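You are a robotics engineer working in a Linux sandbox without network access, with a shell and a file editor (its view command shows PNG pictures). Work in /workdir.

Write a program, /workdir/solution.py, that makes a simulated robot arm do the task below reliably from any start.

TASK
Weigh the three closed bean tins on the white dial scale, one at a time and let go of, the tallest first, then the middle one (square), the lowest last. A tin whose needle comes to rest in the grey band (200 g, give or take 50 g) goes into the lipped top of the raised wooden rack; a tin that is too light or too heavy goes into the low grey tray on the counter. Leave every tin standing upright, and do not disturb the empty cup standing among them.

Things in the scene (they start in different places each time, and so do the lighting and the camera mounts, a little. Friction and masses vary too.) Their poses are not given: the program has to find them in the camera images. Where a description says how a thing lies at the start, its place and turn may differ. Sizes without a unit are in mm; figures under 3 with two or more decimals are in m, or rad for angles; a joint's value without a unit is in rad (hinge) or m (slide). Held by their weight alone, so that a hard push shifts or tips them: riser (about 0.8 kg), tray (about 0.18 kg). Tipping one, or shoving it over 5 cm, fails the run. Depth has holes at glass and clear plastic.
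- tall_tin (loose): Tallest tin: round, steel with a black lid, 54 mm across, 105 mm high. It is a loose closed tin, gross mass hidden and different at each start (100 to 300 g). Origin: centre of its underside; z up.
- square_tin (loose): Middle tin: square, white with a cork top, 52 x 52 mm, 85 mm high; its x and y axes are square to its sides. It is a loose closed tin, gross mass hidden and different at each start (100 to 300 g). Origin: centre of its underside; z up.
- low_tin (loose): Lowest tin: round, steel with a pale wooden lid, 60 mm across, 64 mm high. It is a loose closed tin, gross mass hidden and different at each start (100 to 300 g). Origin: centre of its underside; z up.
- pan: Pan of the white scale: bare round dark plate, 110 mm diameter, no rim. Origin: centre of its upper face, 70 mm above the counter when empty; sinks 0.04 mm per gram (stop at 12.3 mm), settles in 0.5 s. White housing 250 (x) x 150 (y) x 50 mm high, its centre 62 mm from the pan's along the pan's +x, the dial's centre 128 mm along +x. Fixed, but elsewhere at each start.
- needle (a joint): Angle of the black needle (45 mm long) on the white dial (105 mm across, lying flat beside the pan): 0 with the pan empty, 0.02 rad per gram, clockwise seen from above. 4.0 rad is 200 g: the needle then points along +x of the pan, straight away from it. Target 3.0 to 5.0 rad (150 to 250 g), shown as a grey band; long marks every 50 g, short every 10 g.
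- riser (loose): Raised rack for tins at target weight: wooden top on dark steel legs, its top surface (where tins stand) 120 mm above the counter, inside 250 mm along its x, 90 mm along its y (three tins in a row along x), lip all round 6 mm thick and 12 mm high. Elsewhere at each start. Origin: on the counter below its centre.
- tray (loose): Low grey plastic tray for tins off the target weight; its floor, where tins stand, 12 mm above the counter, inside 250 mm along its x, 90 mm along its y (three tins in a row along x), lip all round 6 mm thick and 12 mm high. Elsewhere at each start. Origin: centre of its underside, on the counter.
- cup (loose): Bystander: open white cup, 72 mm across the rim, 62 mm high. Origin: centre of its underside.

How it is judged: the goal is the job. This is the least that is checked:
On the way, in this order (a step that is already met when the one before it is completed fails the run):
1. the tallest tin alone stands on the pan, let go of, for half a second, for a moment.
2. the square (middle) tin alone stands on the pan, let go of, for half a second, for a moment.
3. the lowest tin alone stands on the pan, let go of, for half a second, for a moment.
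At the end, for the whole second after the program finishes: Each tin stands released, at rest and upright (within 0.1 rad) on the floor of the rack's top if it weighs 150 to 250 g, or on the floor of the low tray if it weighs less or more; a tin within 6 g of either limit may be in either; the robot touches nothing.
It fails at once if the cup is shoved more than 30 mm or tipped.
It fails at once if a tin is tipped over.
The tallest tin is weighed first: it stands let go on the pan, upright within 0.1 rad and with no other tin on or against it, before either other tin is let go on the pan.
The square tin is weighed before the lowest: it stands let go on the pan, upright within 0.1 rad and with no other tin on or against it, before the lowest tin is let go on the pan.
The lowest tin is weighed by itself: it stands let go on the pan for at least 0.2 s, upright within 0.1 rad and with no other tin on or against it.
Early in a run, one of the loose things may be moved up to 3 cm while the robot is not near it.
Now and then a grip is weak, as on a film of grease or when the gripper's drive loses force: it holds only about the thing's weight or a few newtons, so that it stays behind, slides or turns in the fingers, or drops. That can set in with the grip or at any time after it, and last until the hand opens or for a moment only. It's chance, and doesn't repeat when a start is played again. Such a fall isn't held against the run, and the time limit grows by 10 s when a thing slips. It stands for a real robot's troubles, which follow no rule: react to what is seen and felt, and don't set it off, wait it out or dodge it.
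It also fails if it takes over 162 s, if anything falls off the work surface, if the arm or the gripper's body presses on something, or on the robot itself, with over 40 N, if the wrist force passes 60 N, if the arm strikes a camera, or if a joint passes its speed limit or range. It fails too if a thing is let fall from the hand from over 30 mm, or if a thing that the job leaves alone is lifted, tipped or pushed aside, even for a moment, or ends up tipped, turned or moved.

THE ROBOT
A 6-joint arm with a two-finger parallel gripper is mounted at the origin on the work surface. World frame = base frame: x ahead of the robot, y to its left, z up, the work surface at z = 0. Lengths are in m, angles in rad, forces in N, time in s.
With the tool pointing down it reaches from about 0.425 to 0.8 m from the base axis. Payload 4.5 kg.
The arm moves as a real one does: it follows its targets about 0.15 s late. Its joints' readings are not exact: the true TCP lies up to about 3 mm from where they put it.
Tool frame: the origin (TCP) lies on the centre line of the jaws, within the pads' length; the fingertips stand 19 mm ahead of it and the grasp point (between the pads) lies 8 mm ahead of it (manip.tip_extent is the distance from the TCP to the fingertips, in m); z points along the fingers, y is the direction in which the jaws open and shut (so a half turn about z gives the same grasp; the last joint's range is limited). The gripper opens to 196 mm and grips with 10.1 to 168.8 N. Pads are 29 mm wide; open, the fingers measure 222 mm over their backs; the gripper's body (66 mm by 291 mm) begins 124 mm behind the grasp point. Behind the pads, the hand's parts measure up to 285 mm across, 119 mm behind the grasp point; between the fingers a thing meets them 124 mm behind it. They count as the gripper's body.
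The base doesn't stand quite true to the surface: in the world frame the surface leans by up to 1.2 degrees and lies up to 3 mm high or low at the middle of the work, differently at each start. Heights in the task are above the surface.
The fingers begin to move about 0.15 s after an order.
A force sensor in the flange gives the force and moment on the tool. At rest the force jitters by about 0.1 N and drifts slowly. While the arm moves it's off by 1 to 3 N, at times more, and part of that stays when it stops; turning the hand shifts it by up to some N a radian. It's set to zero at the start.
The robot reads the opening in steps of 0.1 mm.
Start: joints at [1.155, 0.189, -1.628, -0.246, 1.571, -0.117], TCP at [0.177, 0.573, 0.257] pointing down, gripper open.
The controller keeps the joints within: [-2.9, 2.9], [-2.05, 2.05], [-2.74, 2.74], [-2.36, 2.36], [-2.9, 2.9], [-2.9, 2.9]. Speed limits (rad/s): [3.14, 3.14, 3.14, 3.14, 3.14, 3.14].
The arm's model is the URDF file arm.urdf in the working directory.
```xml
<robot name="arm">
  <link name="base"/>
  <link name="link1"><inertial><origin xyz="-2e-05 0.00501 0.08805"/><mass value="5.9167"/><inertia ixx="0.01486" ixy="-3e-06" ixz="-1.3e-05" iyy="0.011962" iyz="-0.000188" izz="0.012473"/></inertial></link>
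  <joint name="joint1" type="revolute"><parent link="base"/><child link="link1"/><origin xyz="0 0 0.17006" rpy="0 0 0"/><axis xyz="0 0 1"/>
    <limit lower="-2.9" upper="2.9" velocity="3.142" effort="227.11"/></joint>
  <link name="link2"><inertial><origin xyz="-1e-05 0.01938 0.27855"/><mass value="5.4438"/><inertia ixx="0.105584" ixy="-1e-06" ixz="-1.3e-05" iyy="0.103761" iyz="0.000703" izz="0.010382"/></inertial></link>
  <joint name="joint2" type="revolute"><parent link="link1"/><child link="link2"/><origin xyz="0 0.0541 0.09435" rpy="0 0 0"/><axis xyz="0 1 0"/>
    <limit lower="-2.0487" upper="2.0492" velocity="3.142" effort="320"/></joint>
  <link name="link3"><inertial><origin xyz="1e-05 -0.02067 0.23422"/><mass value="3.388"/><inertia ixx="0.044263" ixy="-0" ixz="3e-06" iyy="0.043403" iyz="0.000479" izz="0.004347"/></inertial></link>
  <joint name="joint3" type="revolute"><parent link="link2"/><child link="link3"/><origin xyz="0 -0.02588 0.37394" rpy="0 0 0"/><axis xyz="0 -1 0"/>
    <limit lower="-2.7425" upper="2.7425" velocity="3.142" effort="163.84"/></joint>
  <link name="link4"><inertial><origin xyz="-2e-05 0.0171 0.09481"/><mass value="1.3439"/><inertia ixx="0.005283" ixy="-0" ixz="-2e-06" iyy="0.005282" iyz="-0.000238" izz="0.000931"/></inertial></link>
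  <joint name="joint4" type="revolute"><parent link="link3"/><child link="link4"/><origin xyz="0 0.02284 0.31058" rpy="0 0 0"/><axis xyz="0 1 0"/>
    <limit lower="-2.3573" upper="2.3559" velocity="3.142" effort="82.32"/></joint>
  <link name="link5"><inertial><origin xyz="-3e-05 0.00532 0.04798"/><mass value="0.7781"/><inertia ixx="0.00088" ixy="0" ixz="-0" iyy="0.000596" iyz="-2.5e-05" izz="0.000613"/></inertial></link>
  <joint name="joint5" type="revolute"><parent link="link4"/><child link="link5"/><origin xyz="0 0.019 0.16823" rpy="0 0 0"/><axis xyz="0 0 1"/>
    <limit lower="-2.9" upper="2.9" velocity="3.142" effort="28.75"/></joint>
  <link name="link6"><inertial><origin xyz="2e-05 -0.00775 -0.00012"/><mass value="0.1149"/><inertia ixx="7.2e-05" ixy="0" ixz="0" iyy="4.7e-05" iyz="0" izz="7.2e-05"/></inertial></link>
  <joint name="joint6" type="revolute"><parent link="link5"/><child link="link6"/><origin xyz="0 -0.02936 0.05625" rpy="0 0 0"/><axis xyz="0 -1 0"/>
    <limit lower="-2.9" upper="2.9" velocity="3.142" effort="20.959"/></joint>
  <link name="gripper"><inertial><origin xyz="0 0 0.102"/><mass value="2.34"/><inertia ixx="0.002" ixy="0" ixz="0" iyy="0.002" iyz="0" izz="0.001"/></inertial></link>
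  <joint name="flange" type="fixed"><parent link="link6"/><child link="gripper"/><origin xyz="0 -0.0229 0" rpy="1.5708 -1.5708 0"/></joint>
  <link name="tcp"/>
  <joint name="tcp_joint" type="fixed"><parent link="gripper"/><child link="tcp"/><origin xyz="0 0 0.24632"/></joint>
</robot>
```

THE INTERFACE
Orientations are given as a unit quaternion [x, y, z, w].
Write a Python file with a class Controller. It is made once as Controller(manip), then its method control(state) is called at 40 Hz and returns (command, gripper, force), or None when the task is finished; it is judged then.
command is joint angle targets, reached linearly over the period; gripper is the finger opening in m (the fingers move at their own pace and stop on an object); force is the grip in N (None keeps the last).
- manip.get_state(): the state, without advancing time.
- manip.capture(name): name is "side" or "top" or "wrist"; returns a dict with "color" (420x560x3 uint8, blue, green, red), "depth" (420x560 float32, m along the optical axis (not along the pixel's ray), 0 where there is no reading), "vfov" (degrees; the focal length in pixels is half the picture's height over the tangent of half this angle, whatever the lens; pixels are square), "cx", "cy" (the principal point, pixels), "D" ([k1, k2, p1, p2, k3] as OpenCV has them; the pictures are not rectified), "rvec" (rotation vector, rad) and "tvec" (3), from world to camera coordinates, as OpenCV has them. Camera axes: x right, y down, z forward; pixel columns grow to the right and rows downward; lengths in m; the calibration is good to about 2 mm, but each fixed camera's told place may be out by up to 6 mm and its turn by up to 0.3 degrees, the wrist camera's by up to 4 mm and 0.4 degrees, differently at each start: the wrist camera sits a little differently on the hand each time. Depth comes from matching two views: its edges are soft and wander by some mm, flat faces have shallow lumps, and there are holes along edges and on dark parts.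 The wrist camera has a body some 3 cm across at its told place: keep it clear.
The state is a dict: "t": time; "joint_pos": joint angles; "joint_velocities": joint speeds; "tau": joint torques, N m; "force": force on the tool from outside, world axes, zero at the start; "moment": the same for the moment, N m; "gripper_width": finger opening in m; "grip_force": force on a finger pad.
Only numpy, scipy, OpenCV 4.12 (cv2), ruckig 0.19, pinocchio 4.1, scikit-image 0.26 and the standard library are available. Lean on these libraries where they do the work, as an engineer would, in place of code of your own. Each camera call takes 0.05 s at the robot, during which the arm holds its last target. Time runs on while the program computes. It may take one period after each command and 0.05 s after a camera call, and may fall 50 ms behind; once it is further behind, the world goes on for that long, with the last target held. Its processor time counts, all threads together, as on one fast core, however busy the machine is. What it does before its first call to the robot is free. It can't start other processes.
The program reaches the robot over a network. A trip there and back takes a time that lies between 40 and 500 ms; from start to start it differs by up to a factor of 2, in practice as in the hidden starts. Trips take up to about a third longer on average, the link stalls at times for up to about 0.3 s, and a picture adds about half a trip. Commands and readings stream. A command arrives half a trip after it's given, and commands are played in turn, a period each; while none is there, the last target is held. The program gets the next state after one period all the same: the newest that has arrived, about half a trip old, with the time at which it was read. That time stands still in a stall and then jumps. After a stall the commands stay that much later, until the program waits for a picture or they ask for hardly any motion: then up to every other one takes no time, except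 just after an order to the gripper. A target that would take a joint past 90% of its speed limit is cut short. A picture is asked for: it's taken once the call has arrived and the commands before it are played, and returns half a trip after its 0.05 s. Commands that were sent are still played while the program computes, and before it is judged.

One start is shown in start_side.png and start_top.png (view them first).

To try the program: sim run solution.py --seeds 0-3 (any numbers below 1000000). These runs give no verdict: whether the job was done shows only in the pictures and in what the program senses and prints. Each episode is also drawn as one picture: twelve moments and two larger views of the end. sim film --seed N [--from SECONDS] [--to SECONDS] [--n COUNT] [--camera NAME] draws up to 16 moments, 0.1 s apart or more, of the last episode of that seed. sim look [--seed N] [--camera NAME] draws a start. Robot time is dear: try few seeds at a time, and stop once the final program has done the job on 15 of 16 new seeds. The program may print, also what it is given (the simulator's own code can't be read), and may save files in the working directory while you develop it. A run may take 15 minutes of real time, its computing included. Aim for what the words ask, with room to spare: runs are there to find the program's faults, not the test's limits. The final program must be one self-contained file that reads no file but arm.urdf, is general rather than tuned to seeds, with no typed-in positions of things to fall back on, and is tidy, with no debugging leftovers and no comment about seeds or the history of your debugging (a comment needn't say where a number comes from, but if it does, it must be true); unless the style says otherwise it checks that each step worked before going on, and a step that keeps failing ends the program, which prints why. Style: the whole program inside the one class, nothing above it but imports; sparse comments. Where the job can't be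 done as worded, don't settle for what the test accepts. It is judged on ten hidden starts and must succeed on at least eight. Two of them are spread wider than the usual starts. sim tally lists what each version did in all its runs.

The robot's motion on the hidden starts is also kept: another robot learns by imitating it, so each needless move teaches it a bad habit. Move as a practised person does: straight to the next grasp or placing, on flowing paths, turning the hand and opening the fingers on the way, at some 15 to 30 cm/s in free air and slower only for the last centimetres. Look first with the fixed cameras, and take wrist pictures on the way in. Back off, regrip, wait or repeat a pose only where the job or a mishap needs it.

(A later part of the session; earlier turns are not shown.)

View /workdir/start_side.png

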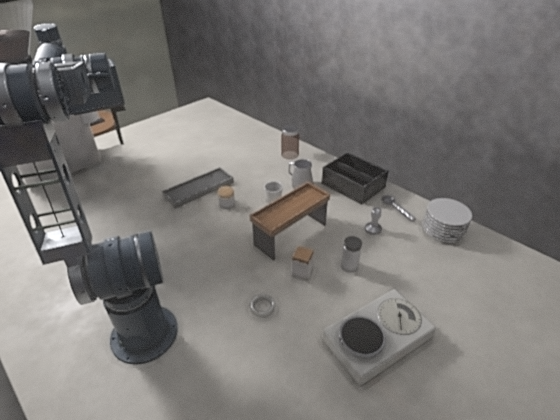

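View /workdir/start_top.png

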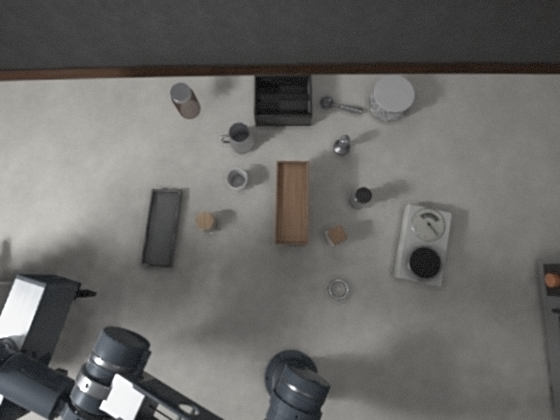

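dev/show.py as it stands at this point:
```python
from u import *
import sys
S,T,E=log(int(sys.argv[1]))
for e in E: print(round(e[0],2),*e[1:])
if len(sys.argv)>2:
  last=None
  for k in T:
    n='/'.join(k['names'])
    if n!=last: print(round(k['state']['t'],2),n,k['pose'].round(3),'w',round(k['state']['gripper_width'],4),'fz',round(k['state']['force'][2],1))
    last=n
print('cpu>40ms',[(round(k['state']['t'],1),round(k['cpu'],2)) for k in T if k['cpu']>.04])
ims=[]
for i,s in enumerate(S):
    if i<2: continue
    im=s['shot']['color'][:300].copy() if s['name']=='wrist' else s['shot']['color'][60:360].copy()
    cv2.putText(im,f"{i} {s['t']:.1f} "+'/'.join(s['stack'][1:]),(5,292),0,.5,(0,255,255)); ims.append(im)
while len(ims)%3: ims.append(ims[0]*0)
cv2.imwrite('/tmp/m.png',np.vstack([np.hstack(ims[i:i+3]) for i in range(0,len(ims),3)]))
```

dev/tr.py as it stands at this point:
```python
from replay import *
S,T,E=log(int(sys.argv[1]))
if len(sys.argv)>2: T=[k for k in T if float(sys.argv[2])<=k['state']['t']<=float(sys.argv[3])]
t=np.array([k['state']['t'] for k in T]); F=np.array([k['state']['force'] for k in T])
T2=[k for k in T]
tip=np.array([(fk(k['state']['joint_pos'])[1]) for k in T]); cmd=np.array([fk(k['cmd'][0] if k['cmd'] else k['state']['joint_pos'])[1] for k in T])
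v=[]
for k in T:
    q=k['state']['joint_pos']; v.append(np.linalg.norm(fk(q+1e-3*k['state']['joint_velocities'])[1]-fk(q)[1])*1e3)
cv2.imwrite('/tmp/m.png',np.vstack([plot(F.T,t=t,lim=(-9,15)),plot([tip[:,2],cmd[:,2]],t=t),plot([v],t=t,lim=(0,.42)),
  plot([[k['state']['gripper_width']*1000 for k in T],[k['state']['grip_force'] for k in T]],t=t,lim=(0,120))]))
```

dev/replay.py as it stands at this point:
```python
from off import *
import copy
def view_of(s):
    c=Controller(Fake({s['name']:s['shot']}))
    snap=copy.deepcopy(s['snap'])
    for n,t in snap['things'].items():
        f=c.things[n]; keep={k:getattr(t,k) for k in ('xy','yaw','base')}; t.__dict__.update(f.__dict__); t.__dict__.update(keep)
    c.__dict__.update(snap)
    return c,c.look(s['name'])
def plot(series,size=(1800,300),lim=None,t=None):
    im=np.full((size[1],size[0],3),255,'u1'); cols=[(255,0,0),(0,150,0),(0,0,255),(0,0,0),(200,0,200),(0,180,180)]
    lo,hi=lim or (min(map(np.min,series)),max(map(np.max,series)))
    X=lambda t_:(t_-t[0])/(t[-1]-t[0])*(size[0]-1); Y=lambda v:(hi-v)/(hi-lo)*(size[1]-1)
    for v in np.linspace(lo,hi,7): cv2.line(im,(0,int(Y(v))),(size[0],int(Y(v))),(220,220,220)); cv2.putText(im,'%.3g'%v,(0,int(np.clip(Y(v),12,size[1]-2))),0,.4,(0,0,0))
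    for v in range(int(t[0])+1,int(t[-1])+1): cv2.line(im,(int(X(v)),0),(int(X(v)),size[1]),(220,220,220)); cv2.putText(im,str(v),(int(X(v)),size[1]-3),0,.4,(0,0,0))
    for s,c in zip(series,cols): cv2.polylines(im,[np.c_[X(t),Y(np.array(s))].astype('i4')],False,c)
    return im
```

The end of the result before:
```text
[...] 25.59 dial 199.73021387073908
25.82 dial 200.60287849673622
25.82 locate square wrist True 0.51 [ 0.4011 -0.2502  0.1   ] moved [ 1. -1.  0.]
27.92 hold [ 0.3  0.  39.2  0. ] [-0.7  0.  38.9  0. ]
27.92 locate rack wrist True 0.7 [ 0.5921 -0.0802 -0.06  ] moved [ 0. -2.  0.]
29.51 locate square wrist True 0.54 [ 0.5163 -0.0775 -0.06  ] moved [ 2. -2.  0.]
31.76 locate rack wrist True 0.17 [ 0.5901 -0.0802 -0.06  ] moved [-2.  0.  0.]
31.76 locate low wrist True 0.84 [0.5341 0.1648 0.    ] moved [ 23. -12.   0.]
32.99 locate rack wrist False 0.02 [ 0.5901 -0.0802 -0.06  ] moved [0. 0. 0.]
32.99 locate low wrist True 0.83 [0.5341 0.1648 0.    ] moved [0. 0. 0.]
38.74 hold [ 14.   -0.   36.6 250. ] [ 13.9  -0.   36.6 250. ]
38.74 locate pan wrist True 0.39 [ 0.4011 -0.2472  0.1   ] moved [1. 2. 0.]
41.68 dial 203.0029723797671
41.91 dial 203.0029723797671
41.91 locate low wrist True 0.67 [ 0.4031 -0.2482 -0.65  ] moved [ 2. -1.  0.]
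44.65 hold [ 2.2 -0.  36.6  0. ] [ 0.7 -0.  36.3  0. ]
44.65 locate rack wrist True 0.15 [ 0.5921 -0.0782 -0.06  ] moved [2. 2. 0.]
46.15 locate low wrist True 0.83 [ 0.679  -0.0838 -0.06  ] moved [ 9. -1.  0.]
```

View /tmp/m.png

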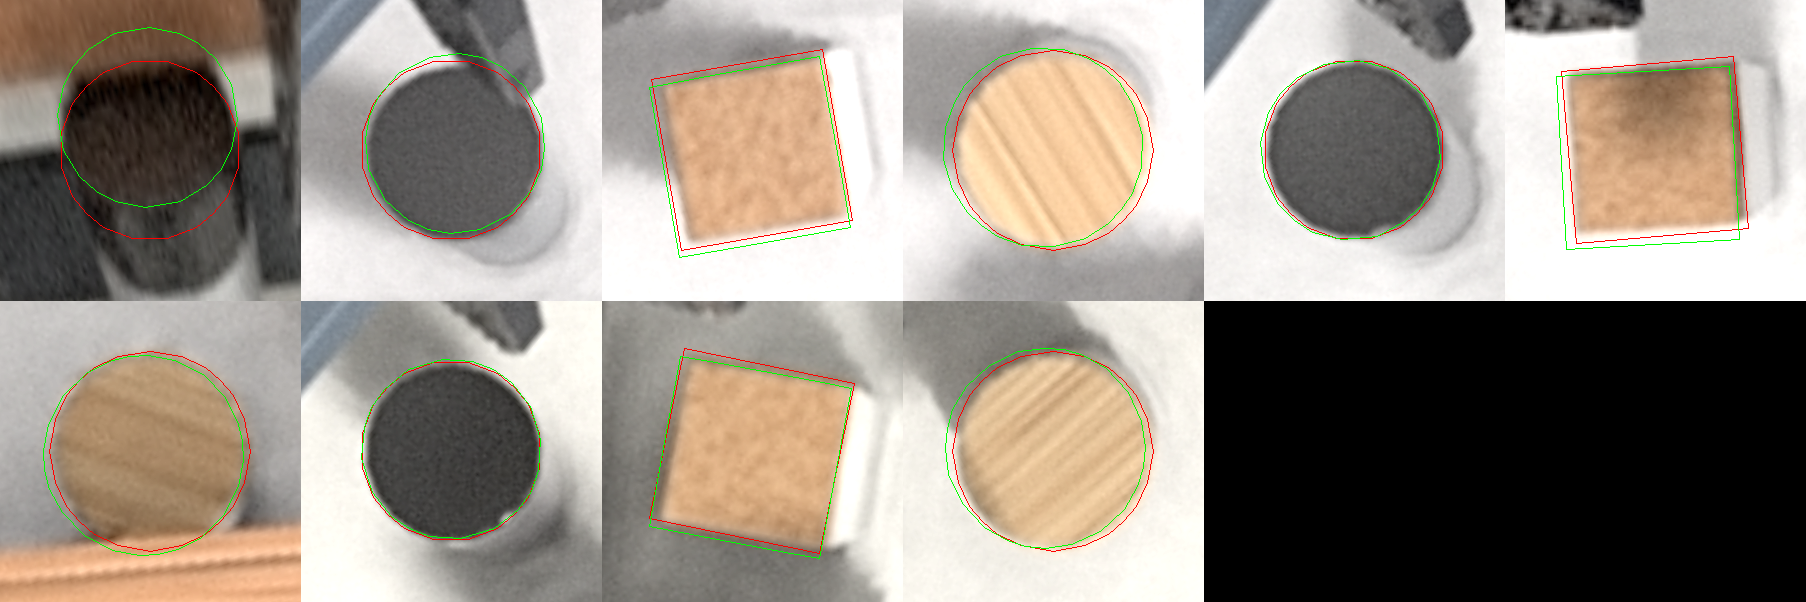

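```bash
cd /workdir; python3 dev/show.py 1 v | grep -v -e locate -e dial | head -30; cp /tmp/m.png /tmp/m2.png; python3 dev/tr.py 1 0 20; python3 dev/show.py 5 v | grep grasp;python3 dev/tr.py 1 0 20
```

View /tmp/m2.png

View /tmp/m.png

```text
0.0 grasp tall [ 0.544 -0.091  0.047  0.736  0.   ] 0.086
3.8 grasp tall [ 0.553 -0.102  0.047  0.736  0.   ] 0.086
8.68 hold [-0.   0.  47.3 -0. ] [-19.    0.   48.7  -0. ]
14.6 hold [-18.4  -0.   52.8  -0. ] [-18.5  -0.   53.6  -0. ]
16.52 grasp square [ 0.534  0.124  0.038 -0.349  0.   ] 0.096
18.1 grasp square [ 0.542  0.117  0.038 -0.171  0.   ] 0.084
22.15 hold [ 0.   0.  38.3  0. ] [-0.3  0.  39.7  0. ]
28.28 hold [-0.3  0.  41.2  0. ] [-0.2  0.  42.   0. ]
30.28 grasp low [ 0.692  0.168  0.029 -0.645  0.   ] 0.092
33.49 grasp low [ 0.703  0.159  0.029 -0.907  0.   ] 0.092
38.09 hold [ 0.   0.  28.8  0. ] [-0.7  0.  29.8  0. ]
44.19 hold [ 1.5 -0.  31.2  0. ] [-0.6 -0.  31.8  0. ]
0.0 sort/pick/travel/follow [ 0.172  0.574  0.226  1.272 -0.   ] w 0.1965 fz 0.0
3.8 sort/pick/follow [ 0.544 -0.09   0.136  0.736 -0.   ] w 0.086 fz -1.5
5.14 sort/pick/close/wait/follow [ 0.553 -0.102  0.047  0.736 -0.   ] w 0.086 fz -0.3
5.59 sort/pick/slide_out/follow [ 0.553 -0.102  0.047  0.736 -0.   ] w 0.0513 fz 3.8
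6.17 sort/put/travel/follow [ 0.561 -0.088  0.048  0.736 -0.   ] w 0.0513 fz 0.5
8.68 sort/put/follow [ 0.356  0.344  0.159  0.7   -0.   ] w 0.0513 fz -3.0
9.81 sort/put/release/wait/follow [ 0.373  0.349  0.112  0.7   -0.   ] w 0.0513 fz -1.6
10.17 sort/weigh/wait/follow [ 0.373  0.349  0.112  0.7   -0.   ] w 0.0712 fz 0.6
11.75 sort/regrip/close/wait/follow [ 0.373  0.349  0.112  0.7   -0.   ] w 0.078 fz 0.2
12.29 sort/put/travel/follow [ 0.373  0.349  0.112  0.7   -0.   ] w 0.0515 fz 0.6
14.6 sort/put/touch_down/follow [ 0.497  0.018  0.113 -0.02  -0.   ] w 0.0515 fz -4.0
16.12 sort/put/release/wait/follow [ 0.503  0.009  0.065 -0.02  -0.   ] w 0.0515 fz 6.6
16.52 sort/pick/travel/follow [ 0.503  0.009  0.065 -0.02  -0.   ] w 0.07 fz -0.1
18.1 sort/pick/follow [ 0.534  0.124  0.119 -0.348  0.   ] w 0.0931 fz -0.2
19.43 sort/pick/close/wait/follow [ 0.542  0.117  0.038 -0.171  0.   ] w 0.084 fz -0.6
19.88 sort/pick/slide_out/follow [ 0.542  0.117  0.038 -0.171  0.   ] w 0.0519 fz 1.1
20.44 sort/put/travel/follow [ 0.528  0.125  0.039 -0.171  0.   ] w 0.0519 fz 2.7
22.15 sort/put/follow [ 0.359  0.336  0.149 -0.05   0.   ] w 0.0519 fz -1.5
0.0 grasp tall [0.693 0.149 0.047 0.686 0.   ] 0.086
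3.66 grasp tall [0.699 0.149 0.047 0.686 0.   ] 0.086
16.22 grasp square [ 0.663 -0.212  0.038  0.2    0.   ] 0.084
19.86 grasp square [ 0.667 -0.213  0.038  0.2    0.   ] 0.084
29.51 grasp low [ 0.511  0.177  0.029 -0.504  0.   ] 0.092
31.76 grasp low [ 0.534  0.165  0.029 -1.289  0.   ] 0.092
32.99 grasp low [ 0.534  0.169  0.039 -1.549  0.25 ] 0.092
```

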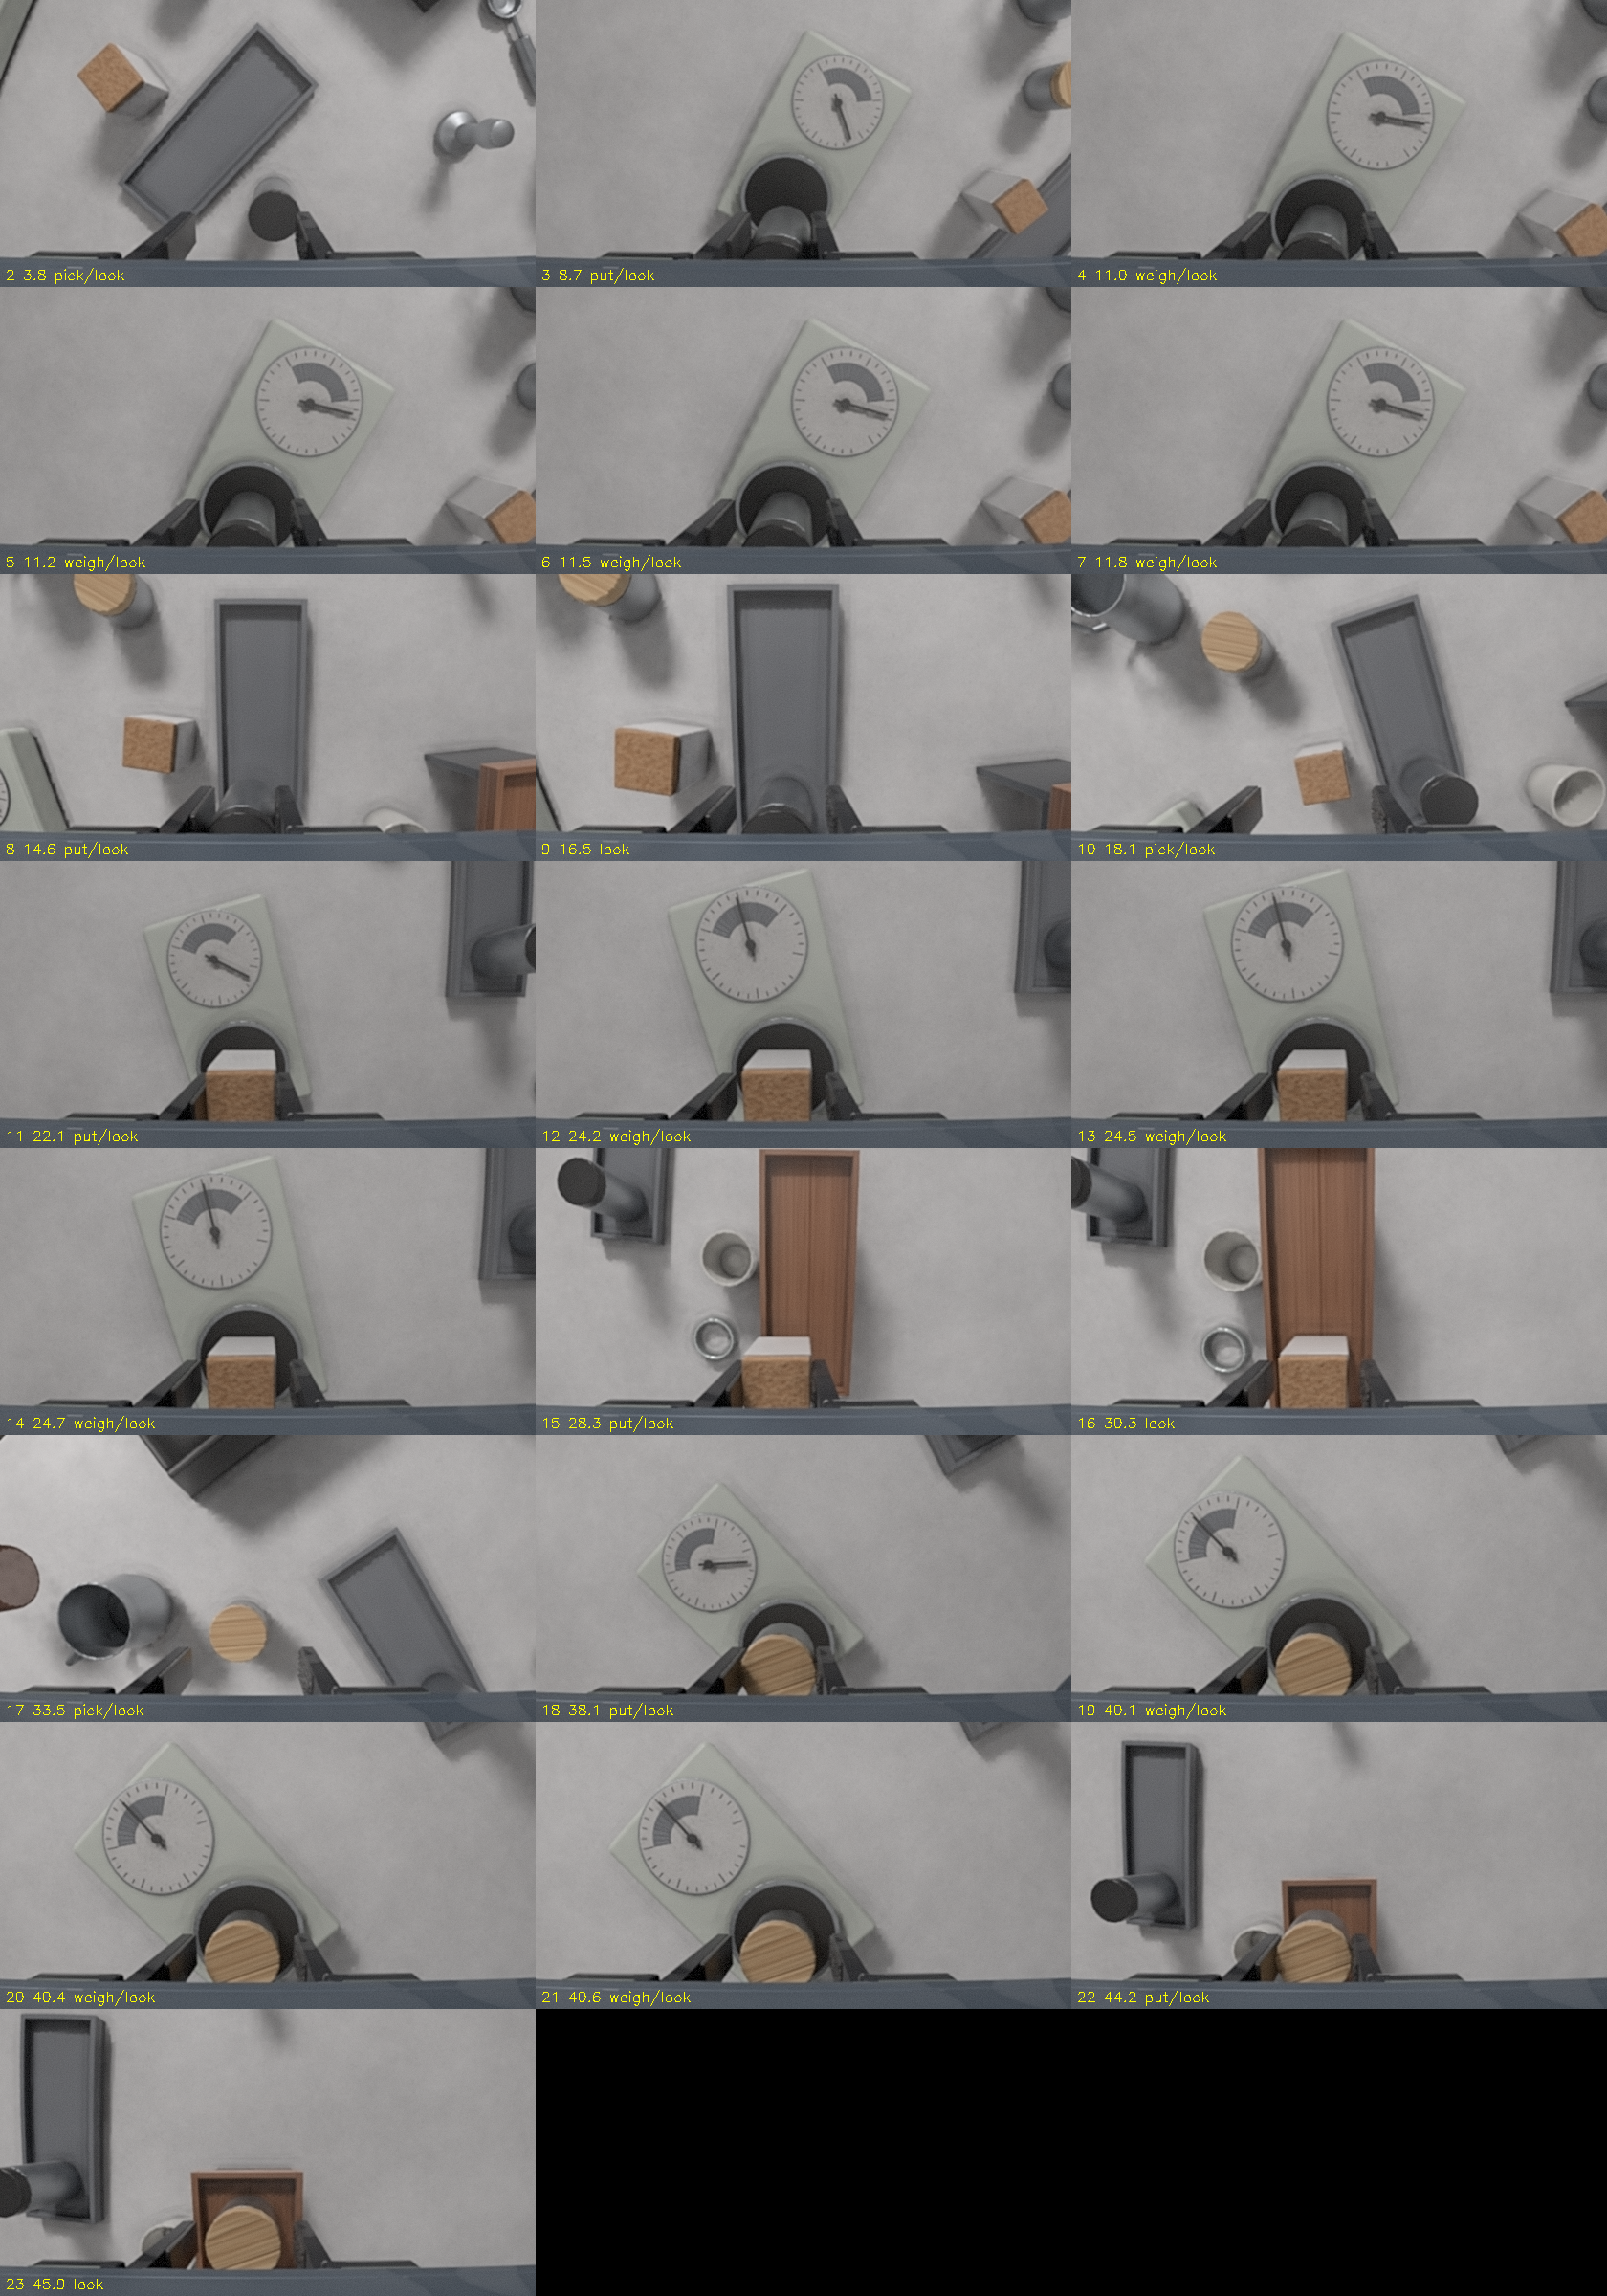

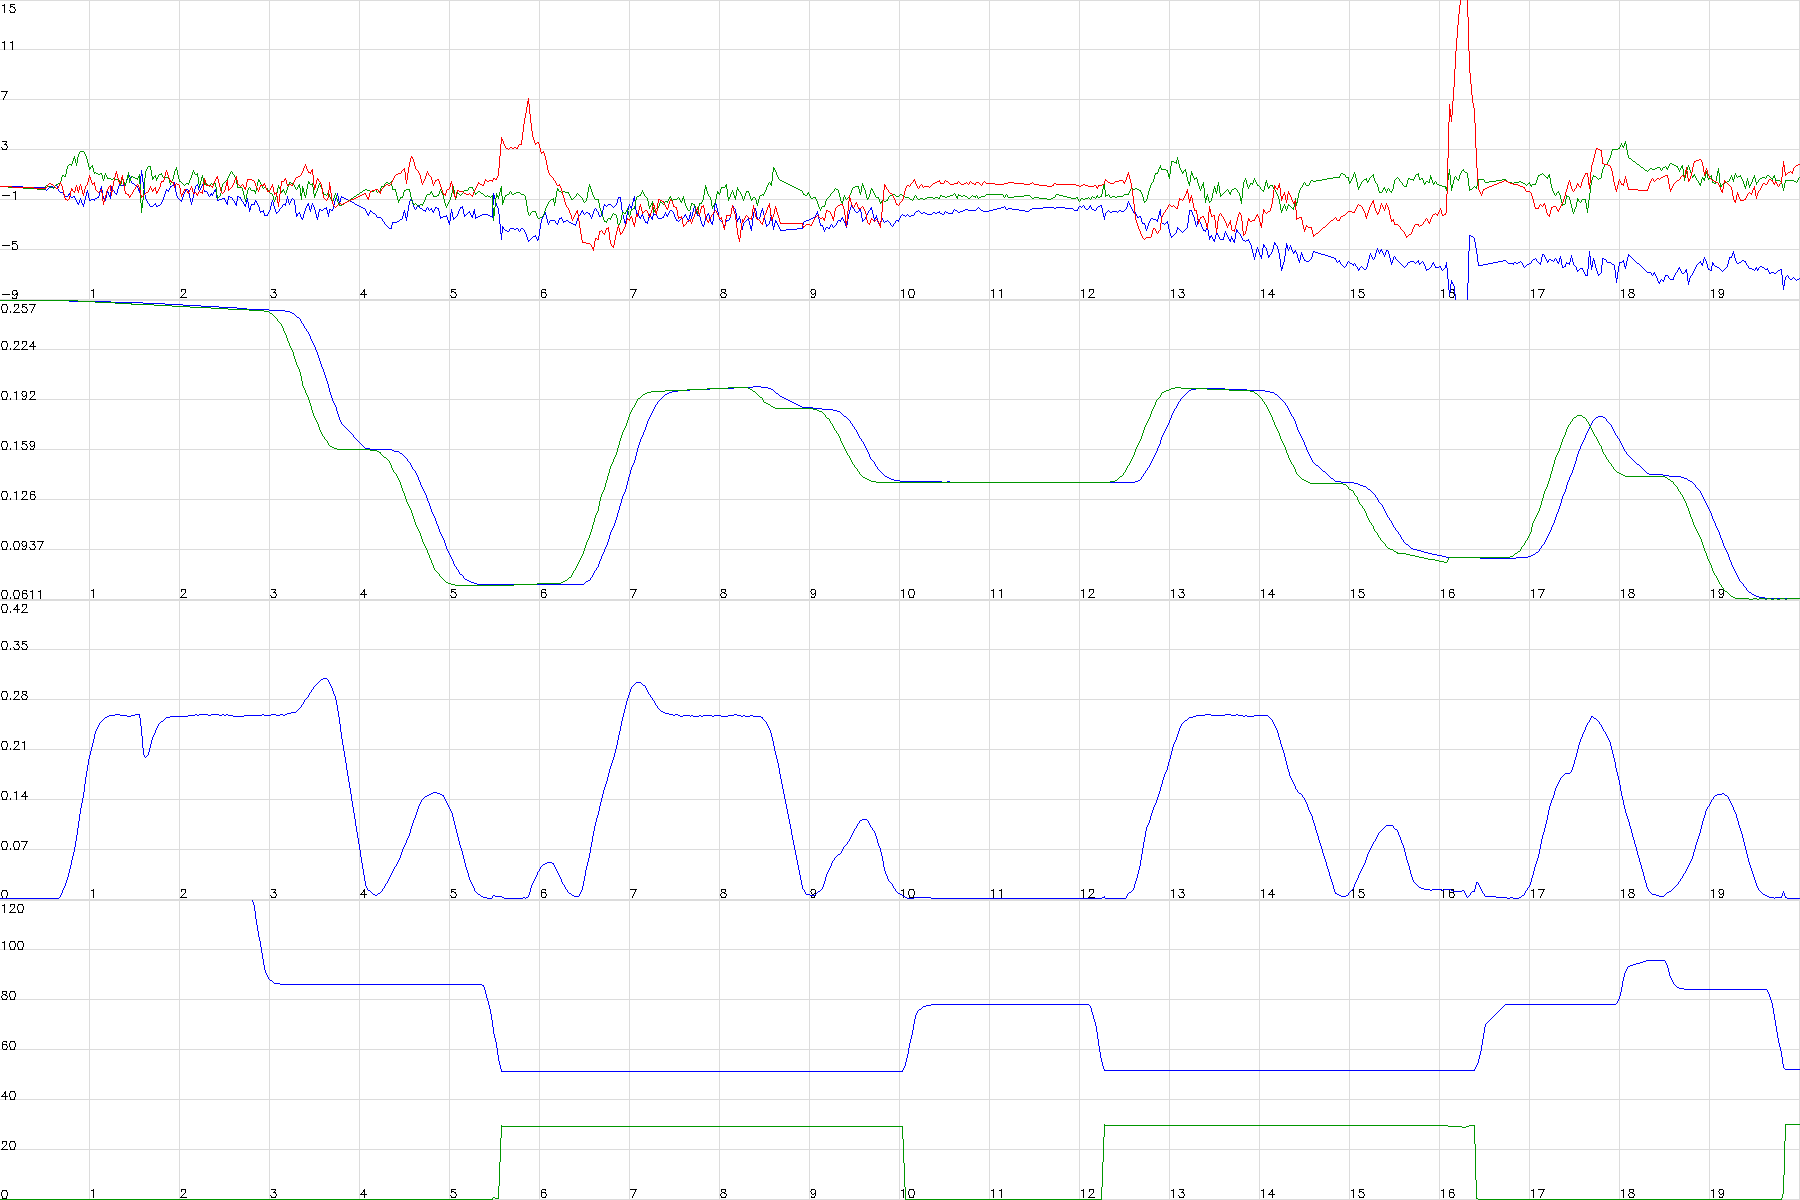

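```bash
cd /workdir; sim film --seed 1 --from 3.6 --to 6.6 --n 16 --camera wrist; cat > dev/gh.py <<'E'
from replay import *
ims=[]
for seed,idx,name in ((1,2,'tall'),(1,10,'square'),(5,None,'low')):
    S,T,E=log(seed)
    if idx is None: idx=[i for i,s in enumerate(S) if 'pick' in s['stack']][-1]
    c,v=view_of(S[idx]); tin=c.things[name]; c.locate(tin,v,.05); old=c.clutter.copy(); c.update_clutter(v)
    im=c.rectify(v,[v.colour],tin.xy,0.03,300,.0004)[0]
    for p in c.clutter:
        q=tuple(((p[:2]-tin.xy)/.0004+300).astype(int)); isold=(abs(old-p).sum(1)<1e-9).any()
        if abs(p[:2]-tin.xy).max()<.12:
            cv2.circle(im,q,2,(0,0,255) if isold else (255,0,0),-1)
            if np.hypot(*(p[:2]-tin.xy))<.07 and p[2]>.025: cv2.putText(im,'%d'%(p[2]*1000),q,0,.35,(0,255,255))
    cv2.circle(im,(300,300),int(tin.width/2/.0004),(0,255,0)); ims.append(im)
cv2.imwrite('/tmp/m.png',np.hstack(ims))
E
python3 dev/gh.py; ls -t pics | head -1
```

View /tmp/m.png

```text
picture: /workdir/pics/part_0_1.png
part_0_1.png
```

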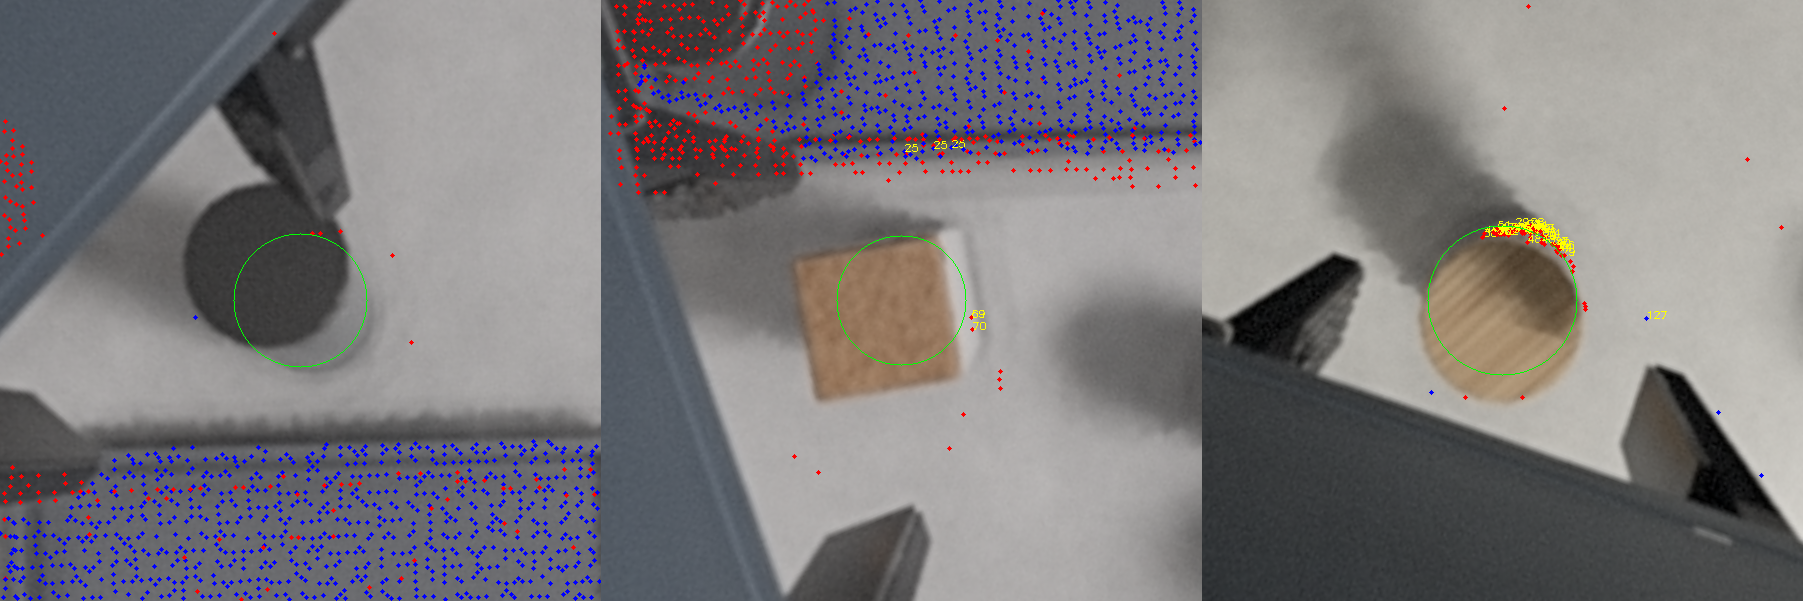

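View /workdir/pics/part_0_1.png

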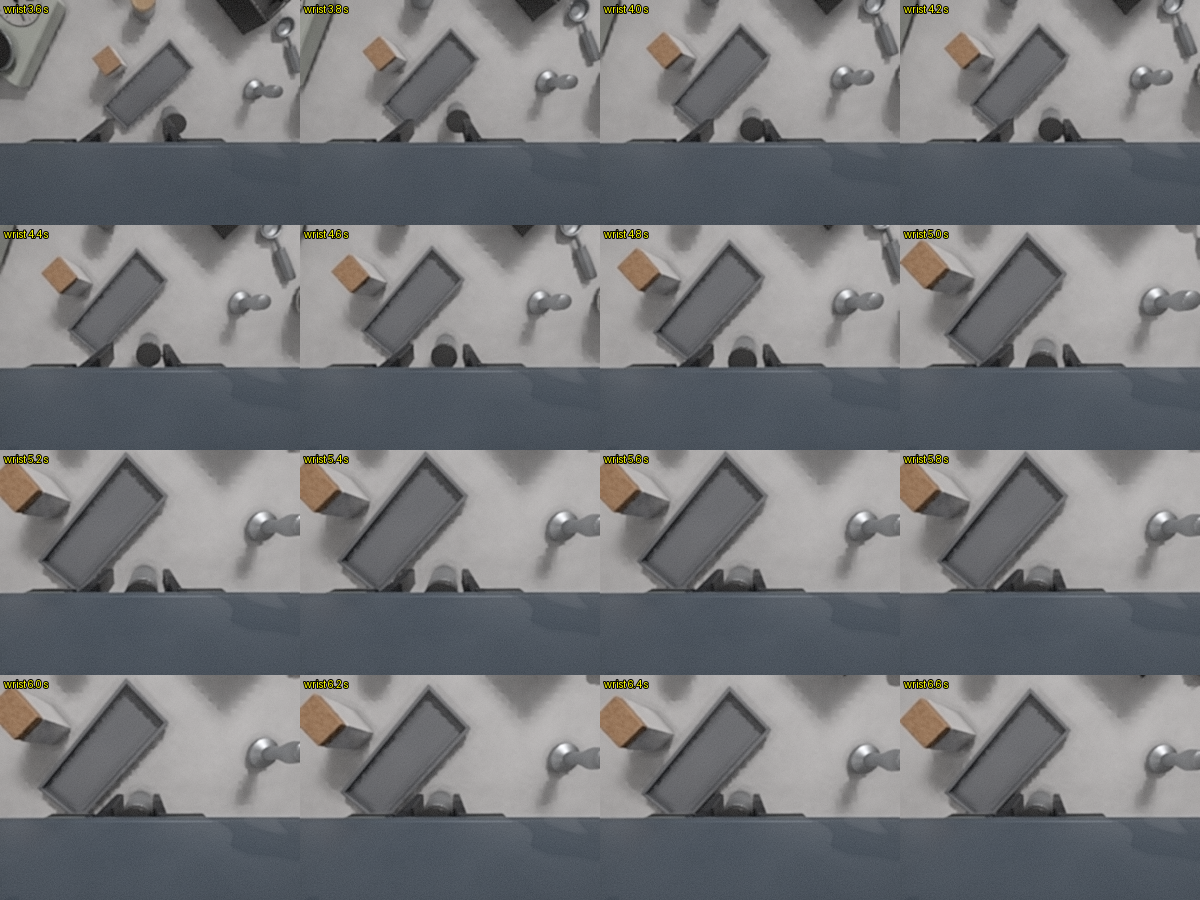

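```bash
cd /workdir; sim film --seed 1 --from 3.0 --to 5.25 --n 16 --camera side; f=pics/$(ls -t pics | head -1); python3 -c "
import cv2,numpy as np
im=cv2.imread('$f'); print(im.shape)
t=[cv2.resize(im[r*225+85:r*225+155,c*300+135:c*300+205],None,fx=6,fy=6,interpolation=cv2.INTER_CUBIC) for r in range(4) for c in range(4)]
for a in t: cv2.line(a,(210,0),(210,420),(0,0,255)); cv2.line(a,(0,280),(420,280),(0,0,255))
cv2.imwrite('/tmp/m.png',np.vstack([np.hstack(t[i:i+4]) for i in range(0,16,4)]))"
```

View /tmp/m.png

```text
picture: /workdir/pics/part_1_1.png
(900, 1200, 3)
```

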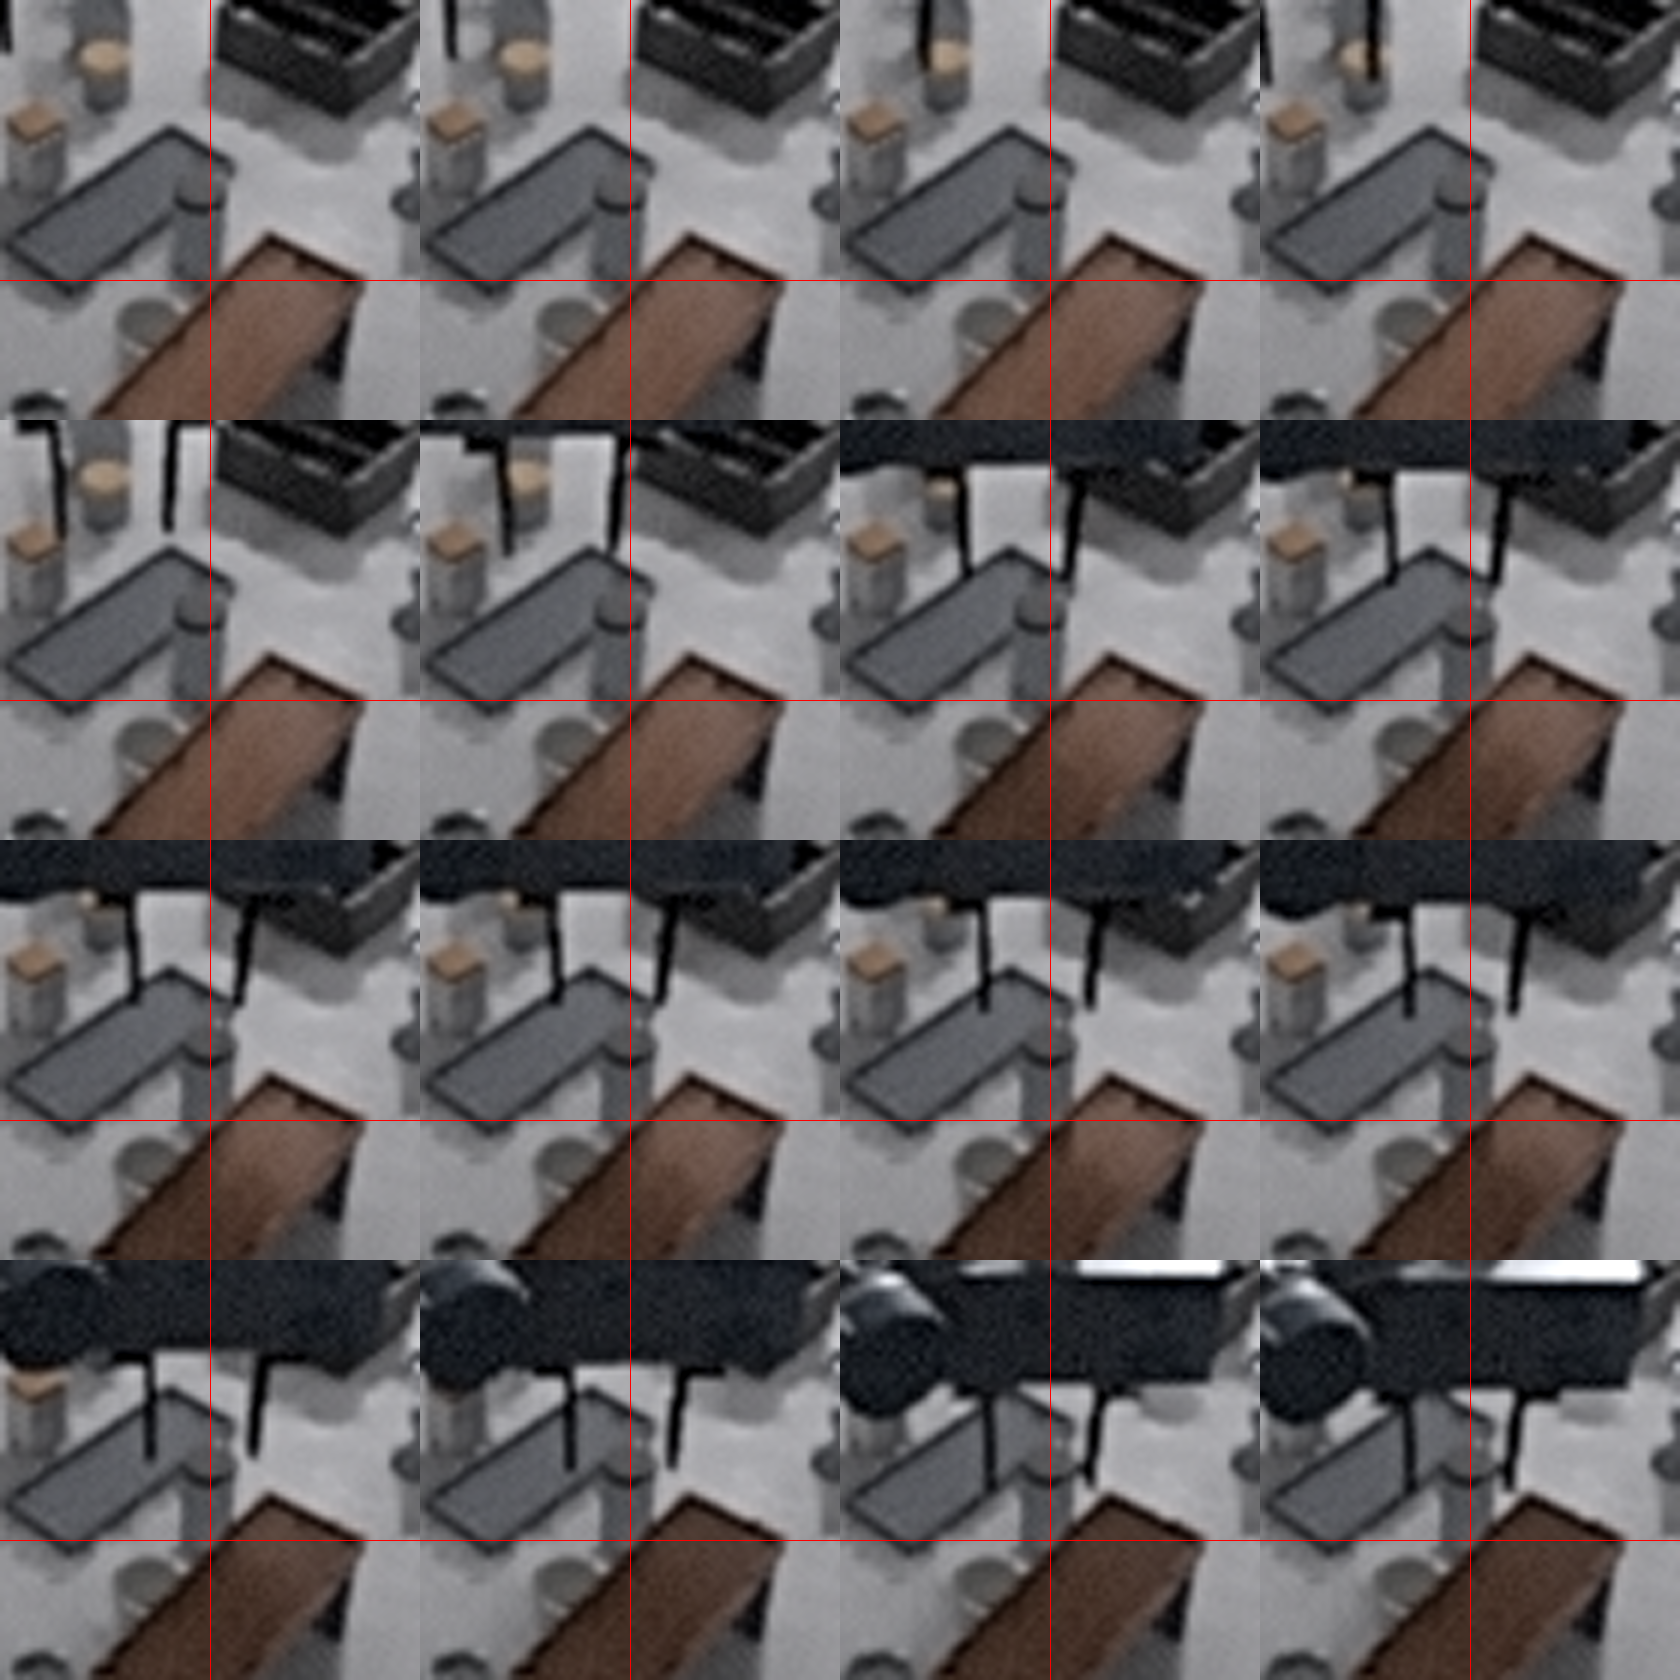

